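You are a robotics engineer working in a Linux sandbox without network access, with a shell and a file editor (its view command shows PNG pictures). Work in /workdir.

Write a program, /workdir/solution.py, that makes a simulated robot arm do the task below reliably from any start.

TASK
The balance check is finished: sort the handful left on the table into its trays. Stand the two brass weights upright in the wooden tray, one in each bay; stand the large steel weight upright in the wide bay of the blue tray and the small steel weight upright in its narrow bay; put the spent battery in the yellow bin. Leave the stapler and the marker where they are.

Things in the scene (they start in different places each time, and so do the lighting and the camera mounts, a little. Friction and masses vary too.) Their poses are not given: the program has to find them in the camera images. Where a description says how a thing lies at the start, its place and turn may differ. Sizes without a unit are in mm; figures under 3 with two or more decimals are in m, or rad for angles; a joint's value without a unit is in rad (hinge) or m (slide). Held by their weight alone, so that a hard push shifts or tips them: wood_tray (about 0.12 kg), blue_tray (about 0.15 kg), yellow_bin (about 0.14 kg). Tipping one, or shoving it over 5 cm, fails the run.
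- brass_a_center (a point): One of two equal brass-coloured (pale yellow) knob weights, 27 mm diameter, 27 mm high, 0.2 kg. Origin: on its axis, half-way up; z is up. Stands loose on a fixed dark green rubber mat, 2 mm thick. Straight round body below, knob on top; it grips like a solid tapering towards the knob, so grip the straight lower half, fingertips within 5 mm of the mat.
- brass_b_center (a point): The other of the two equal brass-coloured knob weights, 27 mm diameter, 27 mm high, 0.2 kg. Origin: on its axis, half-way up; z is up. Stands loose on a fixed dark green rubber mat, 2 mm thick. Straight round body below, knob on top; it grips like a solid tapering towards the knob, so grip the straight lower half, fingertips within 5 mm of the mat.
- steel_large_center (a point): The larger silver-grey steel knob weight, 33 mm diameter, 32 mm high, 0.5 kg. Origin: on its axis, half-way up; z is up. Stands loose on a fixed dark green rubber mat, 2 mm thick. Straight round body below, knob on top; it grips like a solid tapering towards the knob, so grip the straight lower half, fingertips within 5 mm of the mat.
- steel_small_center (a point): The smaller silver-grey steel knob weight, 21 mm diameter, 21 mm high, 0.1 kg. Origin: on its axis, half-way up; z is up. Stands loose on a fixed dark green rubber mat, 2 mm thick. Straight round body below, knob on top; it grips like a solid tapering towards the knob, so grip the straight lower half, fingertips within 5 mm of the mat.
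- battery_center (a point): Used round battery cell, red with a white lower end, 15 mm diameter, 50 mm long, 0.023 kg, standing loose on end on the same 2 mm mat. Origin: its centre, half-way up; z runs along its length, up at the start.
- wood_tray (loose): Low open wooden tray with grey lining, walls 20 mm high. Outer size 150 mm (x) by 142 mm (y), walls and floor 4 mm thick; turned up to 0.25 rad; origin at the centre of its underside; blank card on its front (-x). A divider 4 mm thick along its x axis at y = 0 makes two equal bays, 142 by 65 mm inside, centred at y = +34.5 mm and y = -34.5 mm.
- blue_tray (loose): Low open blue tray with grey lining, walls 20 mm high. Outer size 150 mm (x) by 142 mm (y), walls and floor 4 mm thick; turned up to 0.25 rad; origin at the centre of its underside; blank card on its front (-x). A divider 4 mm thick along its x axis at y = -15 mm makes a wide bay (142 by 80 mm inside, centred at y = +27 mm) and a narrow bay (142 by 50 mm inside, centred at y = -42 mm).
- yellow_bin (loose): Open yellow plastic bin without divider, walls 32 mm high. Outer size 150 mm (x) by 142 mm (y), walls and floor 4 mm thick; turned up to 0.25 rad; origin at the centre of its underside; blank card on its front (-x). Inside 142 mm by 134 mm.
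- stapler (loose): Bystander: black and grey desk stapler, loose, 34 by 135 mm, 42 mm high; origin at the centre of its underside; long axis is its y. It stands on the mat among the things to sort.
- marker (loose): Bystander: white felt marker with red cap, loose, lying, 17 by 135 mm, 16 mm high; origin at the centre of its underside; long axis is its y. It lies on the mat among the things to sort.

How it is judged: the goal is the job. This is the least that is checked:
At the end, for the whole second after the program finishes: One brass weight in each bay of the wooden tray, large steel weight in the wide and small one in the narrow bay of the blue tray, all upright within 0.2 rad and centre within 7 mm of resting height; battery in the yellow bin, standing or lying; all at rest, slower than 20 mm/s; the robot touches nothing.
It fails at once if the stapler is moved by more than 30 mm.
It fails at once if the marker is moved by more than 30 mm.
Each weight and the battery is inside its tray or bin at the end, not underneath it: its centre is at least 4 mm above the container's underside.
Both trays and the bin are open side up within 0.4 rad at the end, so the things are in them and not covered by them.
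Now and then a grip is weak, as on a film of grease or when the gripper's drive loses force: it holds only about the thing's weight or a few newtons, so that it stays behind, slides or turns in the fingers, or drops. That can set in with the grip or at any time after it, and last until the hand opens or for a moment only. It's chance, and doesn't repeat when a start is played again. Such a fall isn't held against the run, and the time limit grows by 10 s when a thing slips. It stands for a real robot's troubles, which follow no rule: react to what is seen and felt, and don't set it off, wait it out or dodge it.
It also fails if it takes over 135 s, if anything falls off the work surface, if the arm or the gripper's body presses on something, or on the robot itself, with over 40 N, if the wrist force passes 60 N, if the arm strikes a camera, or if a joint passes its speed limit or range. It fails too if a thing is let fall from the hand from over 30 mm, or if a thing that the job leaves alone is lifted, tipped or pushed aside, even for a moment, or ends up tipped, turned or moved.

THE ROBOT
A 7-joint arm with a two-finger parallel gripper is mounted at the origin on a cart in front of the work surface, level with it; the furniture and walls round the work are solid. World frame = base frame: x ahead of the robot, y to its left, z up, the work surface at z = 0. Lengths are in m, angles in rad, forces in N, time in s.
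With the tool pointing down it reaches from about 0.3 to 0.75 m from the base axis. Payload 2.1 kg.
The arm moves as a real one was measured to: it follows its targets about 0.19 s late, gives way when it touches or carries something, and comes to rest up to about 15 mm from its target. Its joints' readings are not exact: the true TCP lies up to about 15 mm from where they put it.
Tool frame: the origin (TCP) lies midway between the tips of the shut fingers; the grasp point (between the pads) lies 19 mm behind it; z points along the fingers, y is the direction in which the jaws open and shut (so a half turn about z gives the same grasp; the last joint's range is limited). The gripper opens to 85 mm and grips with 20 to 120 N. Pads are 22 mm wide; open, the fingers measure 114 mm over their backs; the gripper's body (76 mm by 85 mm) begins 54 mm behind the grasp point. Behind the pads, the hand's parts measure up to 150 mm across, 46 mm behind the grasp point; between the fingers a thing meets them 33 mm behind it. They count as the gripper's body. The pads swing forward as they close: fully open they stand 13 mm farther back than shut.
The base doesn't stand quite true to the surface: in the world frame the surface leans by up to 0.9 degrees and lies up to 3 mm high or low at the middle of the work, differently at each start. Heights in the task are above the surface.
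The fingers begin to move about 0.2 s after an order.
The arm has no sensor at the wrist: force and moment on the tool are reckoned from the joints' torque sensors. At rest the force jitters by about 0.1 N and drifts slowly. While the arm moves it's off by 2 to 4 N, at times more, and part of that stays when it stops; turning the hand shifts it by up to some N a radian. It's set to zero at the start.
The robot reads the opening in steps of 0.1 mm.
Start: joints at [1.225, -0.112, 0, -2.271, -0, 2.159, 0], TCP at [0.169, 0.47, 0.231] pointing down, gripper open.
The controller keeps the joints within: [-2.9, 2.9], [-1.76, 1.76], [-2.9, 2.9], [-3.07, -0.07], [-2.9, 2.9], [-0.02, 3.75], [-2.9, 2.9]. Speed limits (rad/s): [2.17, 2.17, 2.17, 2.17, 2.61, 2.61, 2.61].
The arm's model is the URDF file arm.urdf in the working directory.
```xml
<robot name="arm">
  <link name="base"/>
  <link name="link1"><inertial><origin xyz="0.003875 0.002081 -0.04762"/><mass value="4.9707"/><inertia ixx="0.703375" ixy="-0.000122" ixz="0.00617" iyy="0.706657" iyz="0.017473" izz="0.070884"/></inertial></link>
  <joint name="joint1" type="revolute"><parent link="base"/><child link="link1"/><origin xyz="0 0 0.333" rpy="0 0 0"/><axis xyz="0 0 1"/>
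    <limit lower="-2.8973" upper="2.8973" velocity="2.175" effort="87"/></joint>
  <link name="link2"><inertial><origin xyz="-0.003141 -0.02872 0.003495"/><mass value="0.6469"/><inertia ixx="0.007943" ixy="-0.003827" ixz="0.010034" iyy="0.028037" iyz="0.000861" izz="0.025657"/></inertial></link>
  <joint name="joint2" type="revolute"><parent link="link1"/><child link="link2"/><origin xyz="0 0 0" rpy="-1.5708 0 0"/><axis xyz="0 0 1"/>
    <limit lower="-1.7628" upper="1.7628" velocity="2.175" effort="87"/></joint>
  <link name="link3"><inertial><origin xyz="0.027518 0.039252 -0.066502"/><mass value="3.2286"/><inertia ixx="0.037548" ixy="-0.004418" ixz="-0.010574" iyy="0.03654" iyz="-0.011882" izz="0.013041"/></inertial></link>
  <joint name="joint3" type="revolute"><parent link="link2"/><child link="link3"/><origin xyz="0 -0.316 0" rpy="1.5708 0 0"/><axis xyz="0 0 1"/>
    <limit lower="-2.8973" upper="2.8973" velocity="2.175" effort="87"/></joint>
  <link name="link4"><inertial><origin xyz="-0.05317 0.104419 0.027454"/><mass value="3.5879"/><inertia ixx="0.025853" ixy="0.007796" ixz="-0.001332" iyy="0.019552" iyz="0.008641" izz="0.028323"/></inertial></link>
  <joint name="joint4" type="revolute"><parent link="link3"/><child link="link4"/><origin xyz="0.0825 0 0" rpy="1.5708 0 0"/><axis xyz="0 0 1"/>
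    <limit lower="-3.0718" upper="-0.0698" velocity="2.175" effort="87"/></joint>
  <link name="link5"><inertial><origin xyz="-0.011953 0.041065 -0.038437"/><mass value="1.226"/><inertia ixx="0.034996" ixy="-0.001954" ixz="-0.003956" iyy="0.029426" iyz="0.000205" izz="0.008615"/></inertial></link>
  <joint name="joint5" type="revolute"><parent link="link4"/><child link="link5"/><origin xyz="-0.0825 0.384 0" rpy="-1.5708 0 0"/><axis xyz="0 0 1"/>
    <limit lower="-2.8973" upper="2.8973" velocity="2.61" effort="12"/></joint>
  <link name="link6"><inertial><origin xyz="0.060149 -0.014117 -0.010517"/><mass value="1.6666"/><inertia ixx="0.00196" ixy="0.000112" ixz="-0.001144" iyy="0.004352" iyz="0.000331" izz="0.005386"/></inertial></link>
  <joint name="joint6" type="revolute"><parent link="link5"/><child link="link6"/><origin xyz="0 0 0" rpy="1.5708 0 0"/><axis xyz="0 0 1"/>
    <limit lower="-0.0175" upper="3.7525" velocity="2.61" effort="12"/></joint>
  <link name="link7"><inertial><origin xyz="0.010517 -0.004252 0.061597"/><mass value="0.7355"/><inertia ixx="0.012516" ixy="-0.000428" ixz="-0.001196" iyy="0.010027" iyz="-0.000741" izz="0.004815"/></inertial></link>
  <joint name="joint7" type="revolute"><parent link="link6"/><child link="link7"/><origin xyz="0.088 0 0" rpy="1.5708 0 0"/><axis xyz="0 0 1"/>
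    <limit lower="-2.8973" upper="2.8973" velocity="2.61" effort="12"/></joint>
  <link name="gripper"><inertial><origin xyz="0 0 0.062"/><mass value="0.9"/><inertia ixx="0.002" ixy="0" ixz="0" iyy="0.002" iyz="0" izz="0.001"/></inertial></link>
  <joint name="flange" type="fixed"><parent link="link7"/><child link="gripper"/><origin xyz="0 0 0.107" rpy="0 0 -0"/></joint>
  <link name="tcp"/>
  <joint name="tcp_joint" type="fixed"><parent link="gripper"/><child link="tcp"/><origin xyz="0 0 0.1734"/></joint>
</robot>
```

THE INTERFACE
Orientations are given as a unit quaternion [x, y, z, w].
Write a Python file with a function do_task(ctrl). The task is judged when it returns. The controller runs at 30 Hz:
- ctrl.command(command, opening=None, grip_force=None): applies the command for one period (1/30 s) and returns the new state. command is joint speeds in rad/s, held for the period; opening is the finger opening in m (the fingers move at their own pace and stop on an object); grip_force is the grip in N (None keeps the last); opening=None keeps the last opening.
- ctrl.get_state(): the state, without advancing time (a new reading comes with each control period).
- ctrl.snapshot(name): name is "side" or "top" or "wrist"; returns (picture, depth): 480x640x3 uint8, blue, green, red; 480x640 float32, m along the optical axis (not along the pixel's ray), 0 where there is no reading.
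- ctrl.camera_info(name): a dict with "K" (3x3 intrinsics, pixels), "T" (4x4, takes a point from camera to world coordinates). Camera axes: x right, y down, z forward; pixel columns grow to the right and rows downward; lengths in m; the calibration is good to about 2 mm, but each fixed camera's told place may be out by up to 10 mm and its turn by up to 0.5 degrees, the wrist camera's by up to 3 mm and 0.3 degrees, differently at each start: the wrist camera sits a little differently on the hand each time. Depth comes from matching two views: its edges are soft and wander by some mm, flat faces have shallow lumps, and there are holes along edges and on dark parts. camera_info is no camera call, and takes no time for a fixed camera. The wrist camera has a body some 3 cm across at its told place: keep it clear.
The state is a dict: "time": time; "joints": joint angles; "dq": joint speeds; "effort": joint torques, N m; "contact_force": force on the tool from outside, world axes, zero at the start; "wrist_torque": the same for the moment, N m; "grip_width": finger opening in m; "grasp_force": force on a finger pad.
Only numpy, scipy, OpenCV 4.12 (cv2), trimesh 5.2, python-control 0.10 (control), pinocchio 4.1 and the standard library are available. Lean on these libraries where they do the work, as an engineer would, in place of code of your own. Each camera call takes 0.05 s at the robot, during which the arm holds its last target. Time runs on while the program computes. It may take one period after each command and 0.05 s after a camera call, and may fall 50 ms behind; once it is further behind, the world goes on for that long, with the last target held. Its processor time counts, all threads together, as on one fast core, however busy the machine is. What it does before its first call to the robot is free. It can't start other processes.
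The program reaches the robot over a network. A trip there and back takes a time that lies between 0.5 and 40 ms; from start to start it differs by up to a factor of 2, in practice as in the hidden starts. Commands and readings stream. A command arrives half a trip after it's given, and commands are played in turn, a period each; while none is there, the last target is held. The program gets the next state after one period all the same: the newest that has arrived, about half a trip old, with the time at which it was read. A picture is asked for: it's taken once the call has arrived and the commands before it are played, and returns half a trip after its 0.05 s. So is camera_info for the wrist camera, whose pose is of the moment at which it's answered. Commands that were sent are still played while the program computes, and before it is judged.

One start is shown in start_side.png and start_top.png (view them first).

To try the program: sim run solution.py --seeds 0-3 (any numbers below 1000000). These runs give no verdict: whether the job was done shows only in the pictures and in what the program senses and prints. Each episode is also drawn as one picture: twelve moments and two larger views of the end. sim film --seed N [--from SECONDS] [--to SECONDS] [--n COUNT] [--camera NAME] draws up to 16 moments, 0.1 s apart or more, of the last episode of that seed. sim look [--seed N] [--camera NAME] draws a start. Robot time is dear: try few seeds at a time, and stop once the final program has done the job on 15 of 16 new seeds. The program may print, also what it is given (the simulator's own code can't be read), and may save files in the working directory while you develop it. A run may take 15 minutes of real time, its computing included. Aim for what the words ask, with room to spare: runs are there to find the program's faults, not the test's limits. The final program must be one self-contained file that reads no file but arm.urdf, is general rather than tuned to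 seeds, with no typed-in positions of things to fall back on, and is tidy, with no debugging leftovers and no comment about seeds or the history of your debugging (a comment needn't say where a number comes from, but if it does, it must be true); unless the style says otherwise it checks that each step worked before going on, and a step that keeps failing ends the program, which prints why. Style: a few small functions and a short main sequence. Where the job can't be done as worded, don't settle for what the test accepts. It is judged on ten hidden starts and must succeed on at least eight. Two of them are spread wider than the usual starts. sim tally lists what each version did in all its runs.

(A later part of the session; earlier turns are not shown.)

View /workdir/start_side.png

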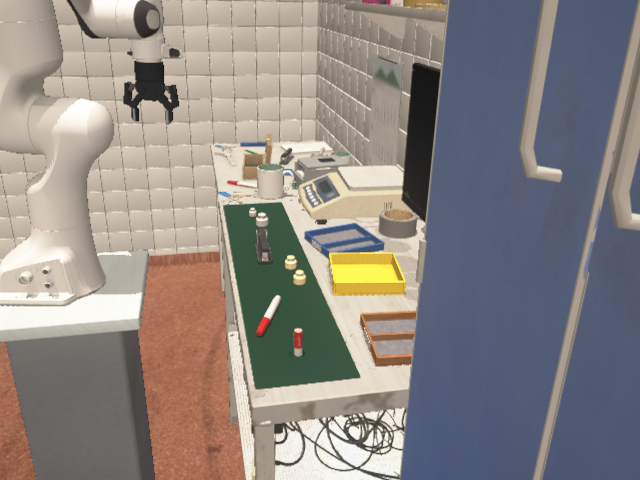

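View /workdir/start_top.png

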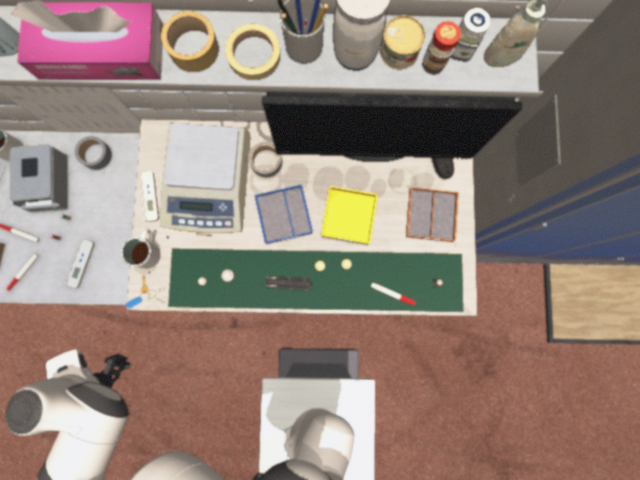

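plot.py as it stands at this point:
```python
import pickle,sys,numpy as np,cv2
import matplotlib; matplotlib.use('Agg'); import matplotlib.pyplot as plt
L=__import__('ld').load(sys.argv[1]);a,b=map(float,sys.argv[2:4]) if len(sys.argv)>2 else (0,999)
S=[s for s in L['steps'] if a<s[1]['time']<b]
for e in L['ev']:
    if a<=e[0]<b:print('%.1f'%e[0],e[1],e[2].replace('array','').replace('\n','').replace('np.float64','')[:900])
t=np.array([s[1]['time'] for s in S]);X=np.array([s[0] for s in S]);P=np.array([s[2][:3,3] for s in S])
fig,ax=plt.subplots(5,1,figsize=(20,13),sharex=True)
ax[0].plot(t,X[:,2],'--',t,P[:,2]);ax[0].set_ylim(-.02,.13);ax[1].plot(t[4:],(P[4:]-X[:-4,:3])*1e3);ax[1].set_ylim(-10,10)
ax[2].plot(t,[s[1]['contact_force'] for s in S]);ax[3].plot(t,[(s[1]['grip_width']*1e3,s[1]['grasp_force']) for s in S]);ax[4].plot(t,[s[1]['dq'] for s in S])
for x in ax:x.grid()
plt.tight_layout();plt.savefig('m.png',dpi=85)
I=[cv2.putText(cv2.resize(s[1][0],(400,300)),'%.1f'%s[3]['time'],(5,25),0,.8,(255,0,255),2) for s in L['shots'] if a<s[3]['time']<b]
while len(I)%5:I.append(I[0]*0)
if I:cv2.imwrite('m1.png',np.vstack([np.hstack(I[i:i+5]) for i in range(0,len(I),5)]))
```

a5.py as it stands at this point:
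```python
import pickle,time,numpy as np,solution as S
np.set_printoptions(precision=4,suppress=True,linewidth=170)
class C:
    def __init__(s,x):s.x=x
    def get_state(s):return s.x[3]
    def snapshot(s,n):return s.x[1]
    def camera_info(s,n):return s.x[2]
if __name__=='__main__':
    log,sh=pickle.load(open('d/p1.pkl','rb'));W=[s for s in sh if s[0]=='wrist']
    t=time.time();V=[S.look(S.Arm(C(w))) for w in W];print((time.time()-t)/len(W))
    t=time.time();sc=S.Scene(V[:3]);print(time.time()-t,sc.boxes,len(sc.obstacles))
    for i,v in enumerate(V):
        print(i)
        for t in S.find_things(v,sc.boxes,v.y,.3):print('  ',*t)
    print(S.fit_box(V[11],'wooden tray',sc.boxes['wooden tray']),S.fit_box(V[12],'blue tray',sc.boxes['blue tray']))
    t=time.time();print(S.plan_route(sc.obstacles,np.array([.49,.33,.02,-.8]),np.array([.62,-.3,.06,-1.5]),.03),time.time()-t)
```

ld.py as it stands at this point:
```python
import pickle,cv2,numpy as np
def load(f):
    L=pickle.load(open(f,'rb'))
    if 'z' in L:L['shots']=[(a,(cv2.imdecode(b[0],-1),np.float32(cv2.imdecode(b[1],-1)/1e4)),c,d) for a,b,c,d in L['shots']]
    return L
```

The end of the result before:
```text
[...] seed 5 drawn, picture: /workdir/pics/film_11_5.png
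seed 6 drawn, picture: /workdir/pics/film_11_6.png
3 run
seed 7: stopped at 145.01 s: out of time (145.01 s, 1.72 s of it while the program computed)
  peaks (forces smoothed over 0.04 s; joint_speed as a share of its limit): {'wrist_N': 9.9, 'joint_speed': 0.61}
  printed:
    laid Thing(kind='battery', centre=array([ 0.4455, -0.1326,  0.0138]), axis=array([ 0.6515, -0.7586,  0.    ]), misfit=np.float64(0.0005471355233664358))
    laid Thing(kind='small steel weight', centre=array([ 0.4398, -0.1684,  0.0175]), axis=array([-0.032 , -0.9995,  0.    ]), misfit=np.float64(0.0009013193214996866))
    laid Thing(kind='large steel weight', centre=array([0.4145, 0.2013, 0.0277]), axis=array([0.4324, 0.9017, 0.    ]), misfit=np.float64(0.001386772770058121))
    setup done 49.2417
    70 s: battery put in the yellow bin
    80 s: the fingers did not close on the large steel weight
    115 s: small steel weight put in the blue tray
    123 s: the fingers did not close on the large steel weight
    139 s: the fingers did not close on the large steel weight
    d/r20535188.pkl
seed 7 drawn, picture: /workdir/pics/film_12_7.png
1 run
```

```bash
cd /workdir; python plot.py d/r20200774.pkl 21 30 | cut -c1-300; cp m.png m2.png; python plot.py d/r20535188.pkl 35 116 | cut -c1-1300
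```

View /workdir/m1.png

View /workdir/m.png

View /workdir/m2.png

```text
22.6 look_at Thing(kind='large steel weight', centre=([0.4957, 0.1349, 0.0236]), axis=([0., 0., 1.]), misfit=(0.0005187208407124948))
25.6 roomiest ([ 0.6353,  0.128 ,  0.0125, -1.5837,  0.    ])
25.6 plan_route ([[ 0.4786,  0.1349,  0.0625, -0.6343,  0.    ],       [ 0.4786,  0.128 ,  0.0625, -1.5837,  0.    ],       [ 0.6353,  0.128 ,  0.0625, -1.5837,  0.    ]])
25.6 place FAIL the large steel weight slipped out of the hand
27.3 survey [Thing(kind='brass weight', centre=([ 0.4968, -0.2435,  0.0217]), axis=([0., 0., 1.]), misfit=(0.0008459422713494378)), Thing(kind='small steel weight', centre=([ 0.4452, -0.2306,  0.0178]), axis=([0., 0., 1.]), misfit=(0.0007230925784319529)), Thing(kind='battery', centre=([ 0.6655, -0.
35.9 look_at Thing(kind='large steel weight', centre=([0.3898, 0.2823, 0.0266]), axis=([0., 0., 1.]), misfit=(0.0005628364624011751))
38.8 plan_route ([[0.4   , 0.175 , 0.0779, 1.1697, 0.    ]])
49.2 look_at Thing(kind='large steel weight', centre=([0.4145, 0.2013, 0.0277]), axis=([0.4324, 0.9017, 0.    ]), misfit=(0.001386772770058121))
55.3 fit_box ([ 0.6574, -0.1661,  0.0076,  0.1084])
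55.3 fit_box ([0.6716, 0.0182, 0.0136, 0.1788])
55.3 fit_box ([ 0.6379, -0.3609,  0.0095,  0.017 ])
49.2 survey [Thing(kind='brass weight', centre=([0.4794, 0.2858, 0.0249]), axis=([0., 0., 1.]), misfit=(0.0007956228178686071)), Thing(kind='large steel weight', centre=([0.4195, 0.1977, 0.025 ]), axis=([-0.16  ,  0.9871,  0.    ]), misfit=(0.0011425025525643067)), Thing(kind='small steel weight', centre=([ 0.4403, -0.1768,  0.0136]), axis=([ 0.1374, -0.9905,  0.    ]), misfit=(0.0009661217155014548)), Thing(kind='brass weight', centre=([0.5017, 0.1555, 0.0237]), axis=([0., 0., 1.]), misfit=(0.0007693467618681336)), Thing(kind='battery', centre=([ 0.4584, -0.1355,  0.0135]), axis=([-0.7475,  0.6643,  0.    ]), misfit=(0.0006837292864391428))]{'wooden tray': ([ 0.6574, -0.1661,  0.0076,  0.1084]), 'blue tray': ([0.6716, 0.0182, 0.0136, 0.1788]), 'yellow bin': ([ 0.6379, -0.3609,  0.0095,  0.017 ])}
55.3 roomiest ([ 0.4584, -0.1355,  0.006 , -0.7265,  0.    ])
55.3 plan_route ([[ 0.4584, -0.1355,  0.081 , -0.7265,  0.    ]])
57.2 look_at Thing(kind='battery', centre=([ 0.4502, -0.1319,  0.013 ]), axis=([-0.7478,  0.664 ,  0.    ]), misfit=(0.0005513643522162989))
55.3 pick (0.0019451490471313112)
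61.3 roomiest ([ 0.6279, -0.3611,  0.0155, -1.5538,  0.    ])
61.3 plan_route ([[ 0.6279, -0.3611,  0.0674, -1.5538,  0.    ]])
64.6 fit_box ([ 0.6344, -0.3575,  0.0051,  0.0224])
70.1 look_at Thing(kind='battery', centre=([ 0.628 , -0.3573,  0.0161]), axis=([ 0.0398, -0.9992,  0.    ]), misfit=(0.0005174039099213973))
61.3 place None
70.1 roomiest ([ 0.4195,  0.1977,  0.0085, -1.4101,  0.    ])
70.1 plan_route ([[ 0.5332, -0.3577,  0.0835, -1.5484,  0.    ],       [ 0.5332,  0.1977,  0.0835, -1.4101,  0.    ],       [ 0.4195,  0.1977,  0.0835, -1.4101,  0.    ]])
72.9 look_at Thing(kind='large steel weight', centre=([0.4178, 0.1981, 0.0276]), axis=([0.9252, 0.3794, 0.    ]), misfit=(0.001121085560111419))
70.1 pick FAIL the fingers did not close on the large steel weight
70.1 stand_up FAIL the fingers did not close on the large steel weight
88.0 fit_box ([ 0.6573, -0.166 ,  0.0076,  0.108 ])
88.0 fit_box ([0.6714, 0.0184, 0.0136, 0.1781])
88.0 fit_box ([ 0.6423, -0.3603,  0.0096,  0.0251])
80.0 survey [Thing(kind='brass weight', centre=([0.479 , 0.2856, 0.0251]), axis=([0., 0., 1.]), misfit=(0.0007060404209843334)), Thing(kind='battery', centre=([ 0.6321, -0.3596,  0.0194]), axis=([ 0.027 , -0.9996,  0.    ]), misfit=(0.0007688284045296762)), Thing(kind='large steel weight', centre=([0.4263, 0.1934, 0.0247]), axis=([0.9539, 0.3002, 0.    ]), misfit=(0.0012066995267510966)), Thing(kind='small steel weight', centre=([ 0.4399, -0.1778,  0.0133]), axis=([ 0.0401, -0.9992,  0.    ]), misfit=(0.000891501831139235)), Thing(kind='brass weight', centre=([0.5015, 0.1558, 0.0234]), axis=([0., 0., 1.]), misfit=(0.0007414355544612562))]{'wooden tray': ([ 0.6573, -0.166 ,  0.0076,  0.108 ]), 'blue tray': ([0.6714, 0.0184, 0.0136, 0.1781]), 'yellow bin': ([ 0.6423, -0.3603,  0.0096,  0.0251])}
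88.0 roomiest ([ 0.4399, -0.1778,  0.0028,  1.6109,  0.    ])
88.0 plan_route ([[ 0.4399, -0.1778,  0.0778,  1.6109,  0.    ]])
90.7 look_at Thing(kind='small steel weight', centre=([ 0.4371, -0.1686,  0.0155]), axis=([-0.1172, -0.9931,  0.    ]), misfit=(0.0005817924730766938))
88.0 pick (0.0017340285895510853)
93.5 plan_route ([[ 0.4072, -0.1375,  0.0628, -0.3257,  0.    ]])
103.8 look_at Thing(kind='small steel weight', centre=([ 0.4248, -0.1403,  0.0168]), axis=([0., 0., 1.]), misfit=(0.0005003003908225341))
88.0 stand_up Thing(kind='small steel weight', centre=([ 0.4248, -0.1403,  0.0168]), axis=([0., 0., 1.]), misfit=(0.0005003003908225341))
103.8 roomiest ([ 0.4248, -0.1403,  0.0063, -0.769 ,  0.    ])
103.8 plan_route ([[ 0.4248, -0.1403,  0.0813, -0.769 ,  0.    ]])
105.0 look_at Thing(kind='small steel weight', centre=([ 0.4247, -0.1407,  0.0165]), axis=([0., 0., 1.]), misfit=(0.00048103099969520386))
103.8 pick (0.0017340285895510853)
107.9 roomiest ([ 0.6887, -0.0211,  0.0194, -1.3927,  0.    ])
107.9 plan_route ([[ 0.6887, -0.0211,  0.0694, -1.3927,  0.    ]])
111.2 fit_box ([0.6664, 0.0209, 0.0085, 0.181 ])
115.1 look_at Thing(kind='small steel weight', centre=([ 0.6859, -0.0177,  0.0238]), axis=([0., 0., 1.]), misfit=(0.0005042085865603678))
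107.9 place None
115.1 roomiest ([0.4263, 0.1934, 0.0082, 3.1259, 0.    ])
115.1 plan_route ([[0.4263, 0.1934, 0.0832, 3.1259, 0.    ]])
115.1 pick FAIL the fingers did not close on the large steel weight
115.1 stand_up FAIL the fingers did not close on the large steel weight
```

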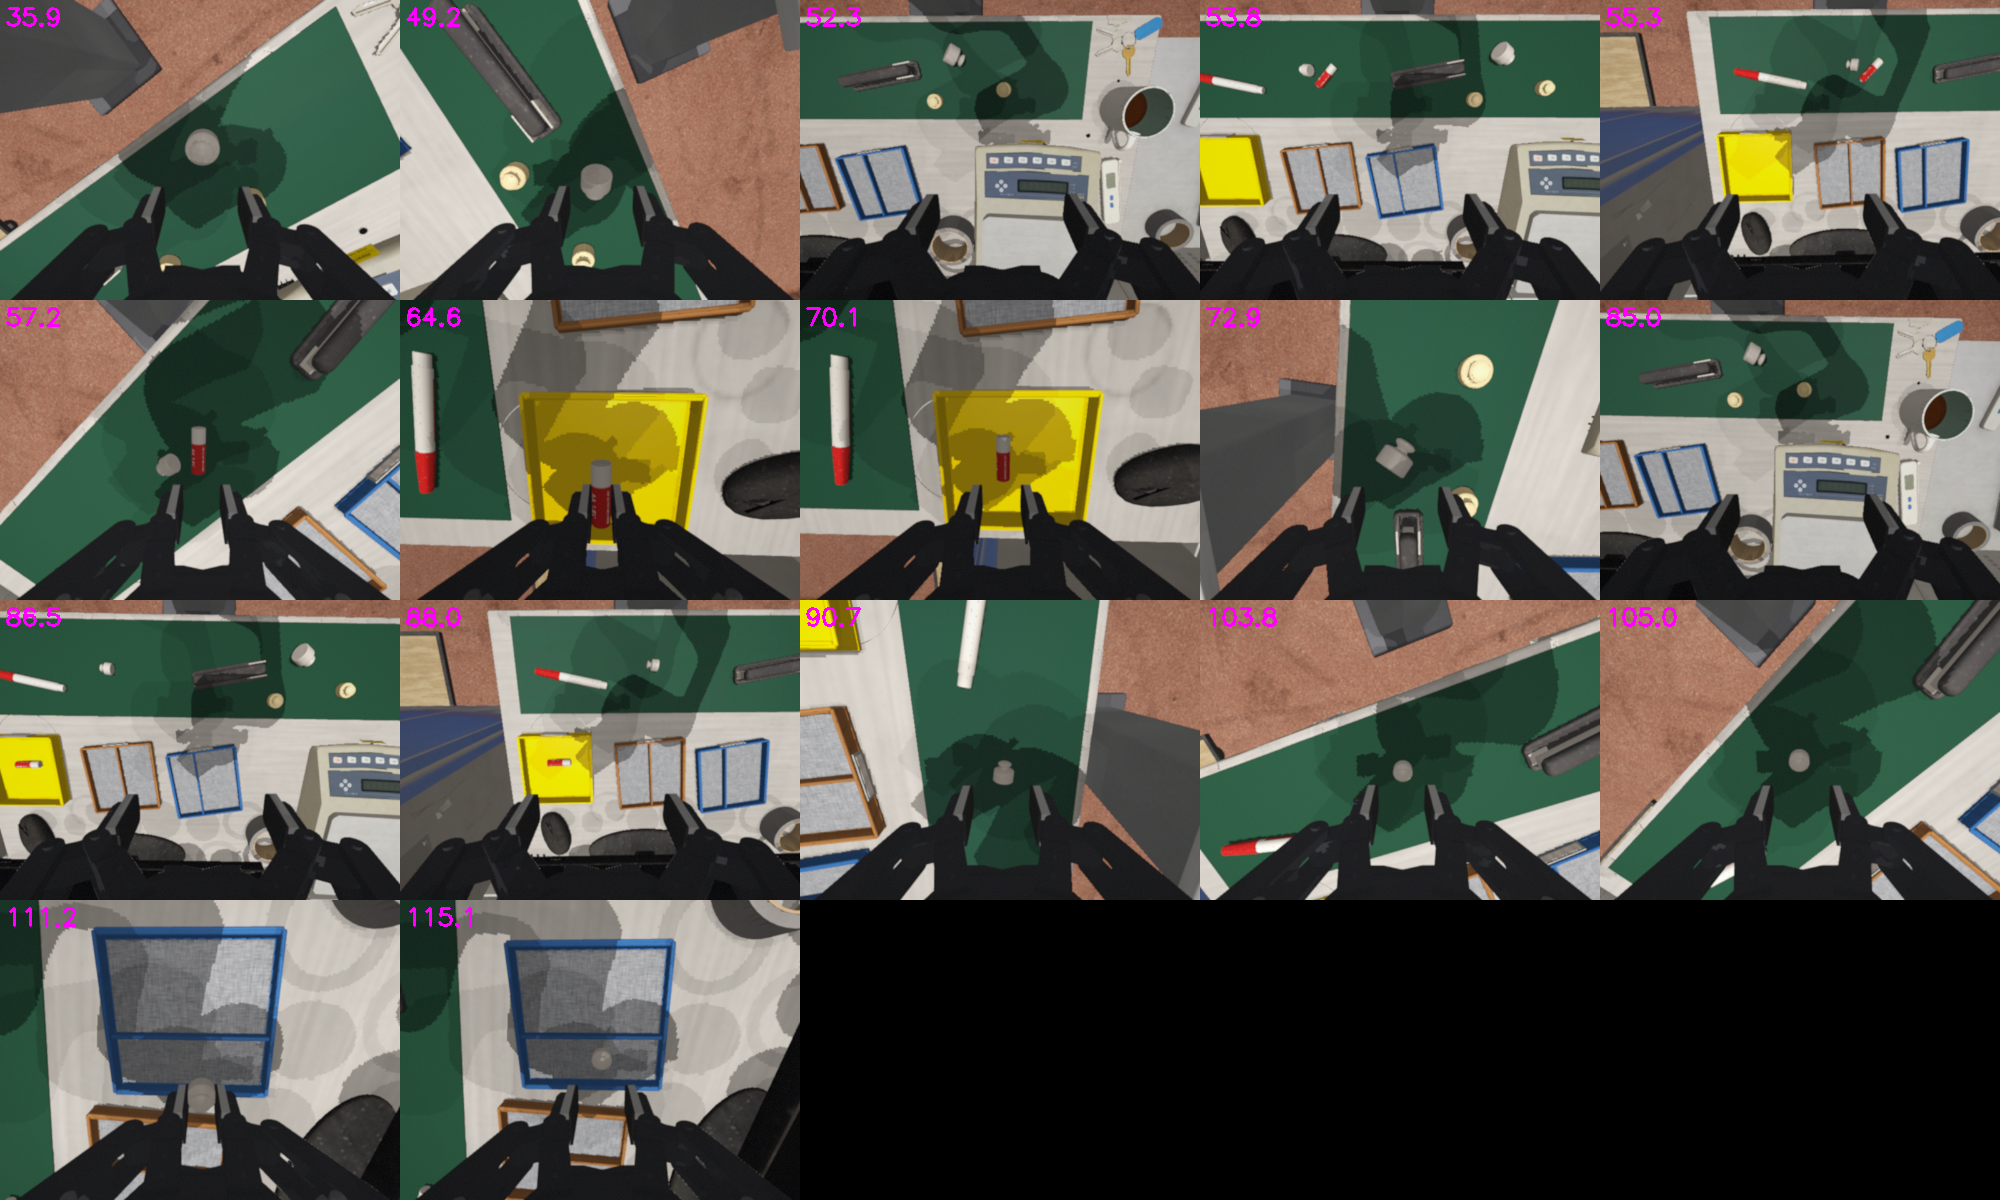

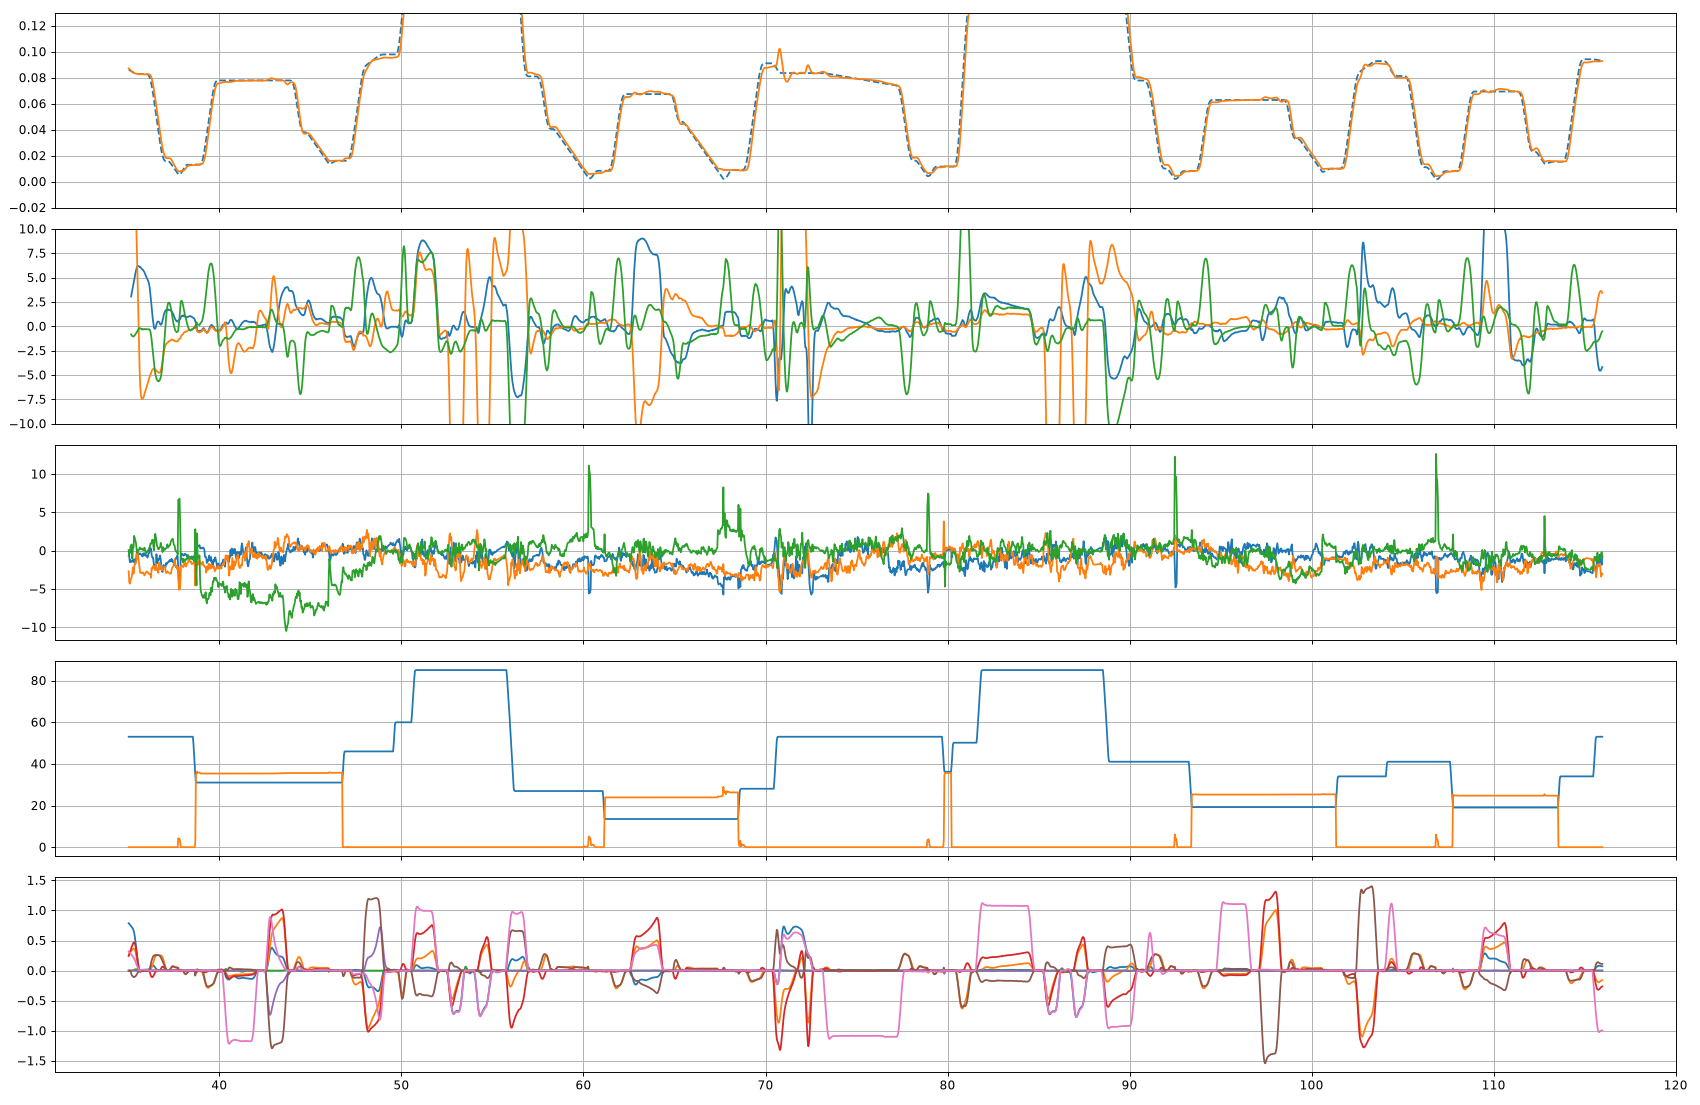

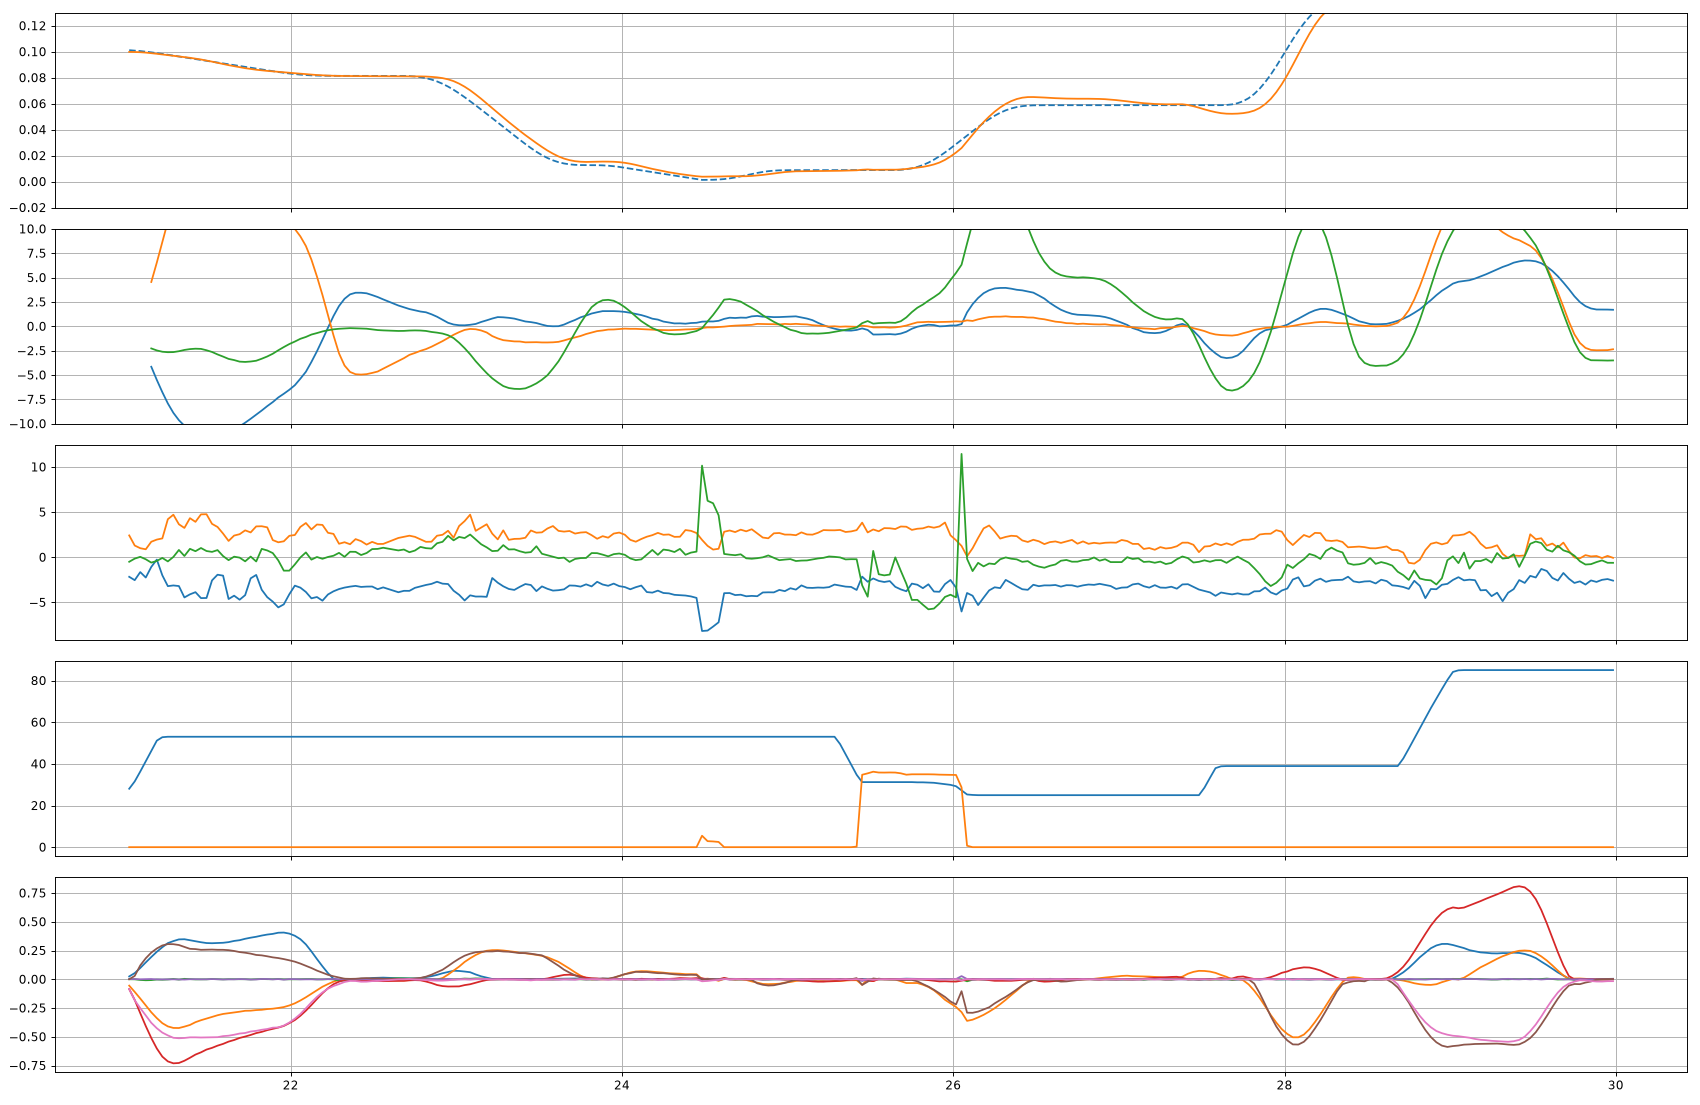

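```bash
cd /workdir; cat > a9.py <<'E'
from a5 import *
import ld,cv2
import matplotlib; matplotlib.use('Agg'); import matplotlib.pyplot as plt
L=ld.load('d/r20535188.pkl');fig,ax=plt.subplots(3,5,figsize=(20,12))
for k,(t,xy) in enumerate([(72.9,(.418,.198)),(52.3,(.42,.198)),(85,(.426,.193)),(49.2,(.415,.2)),(90.7,(.437,-.169))]):
    w=min(L['shots'],key=lambda s:abs(s[3]['time']-t));v=S.look(S.Arm(C(w)));s=(S.apart(v.points,np.array(xy))<.03)&(v.height>.006);P=v.points[s]
    ax[0,k].scatter(P[:,0],P[:,1],c=v.height[s],cmap='jet',s=10);ax[0,k].set_aspect('equal')
    c=w[2];p=c['K']@(np.linalg.inv(c['T'])@np.r_[P.mean(0),1])[:3];u,r=(p[:2]/p[2]).astype(int);ax[1,k].imshow(w[1][0][max(r-45,0):r+45,u-45:u+45,::-1])
    if k==4:
        ax[2,k].scatter(P[:,1],v.height[s],c=P[:,0],s=5)
    else:
        a=np.array([np.cos(1.05),np.sin(1.05)]);ax[2,k].scatter(P[:,:2]@a,v.height[s],c=P[:,:2]@[-a[1],a[0]],s=5)
    ax[2,k].set_aspect('equal')
plt.tight_layout();plt.savefig('m.png',dpi=90)
E
python a9.py
```

View /workdir/m.png

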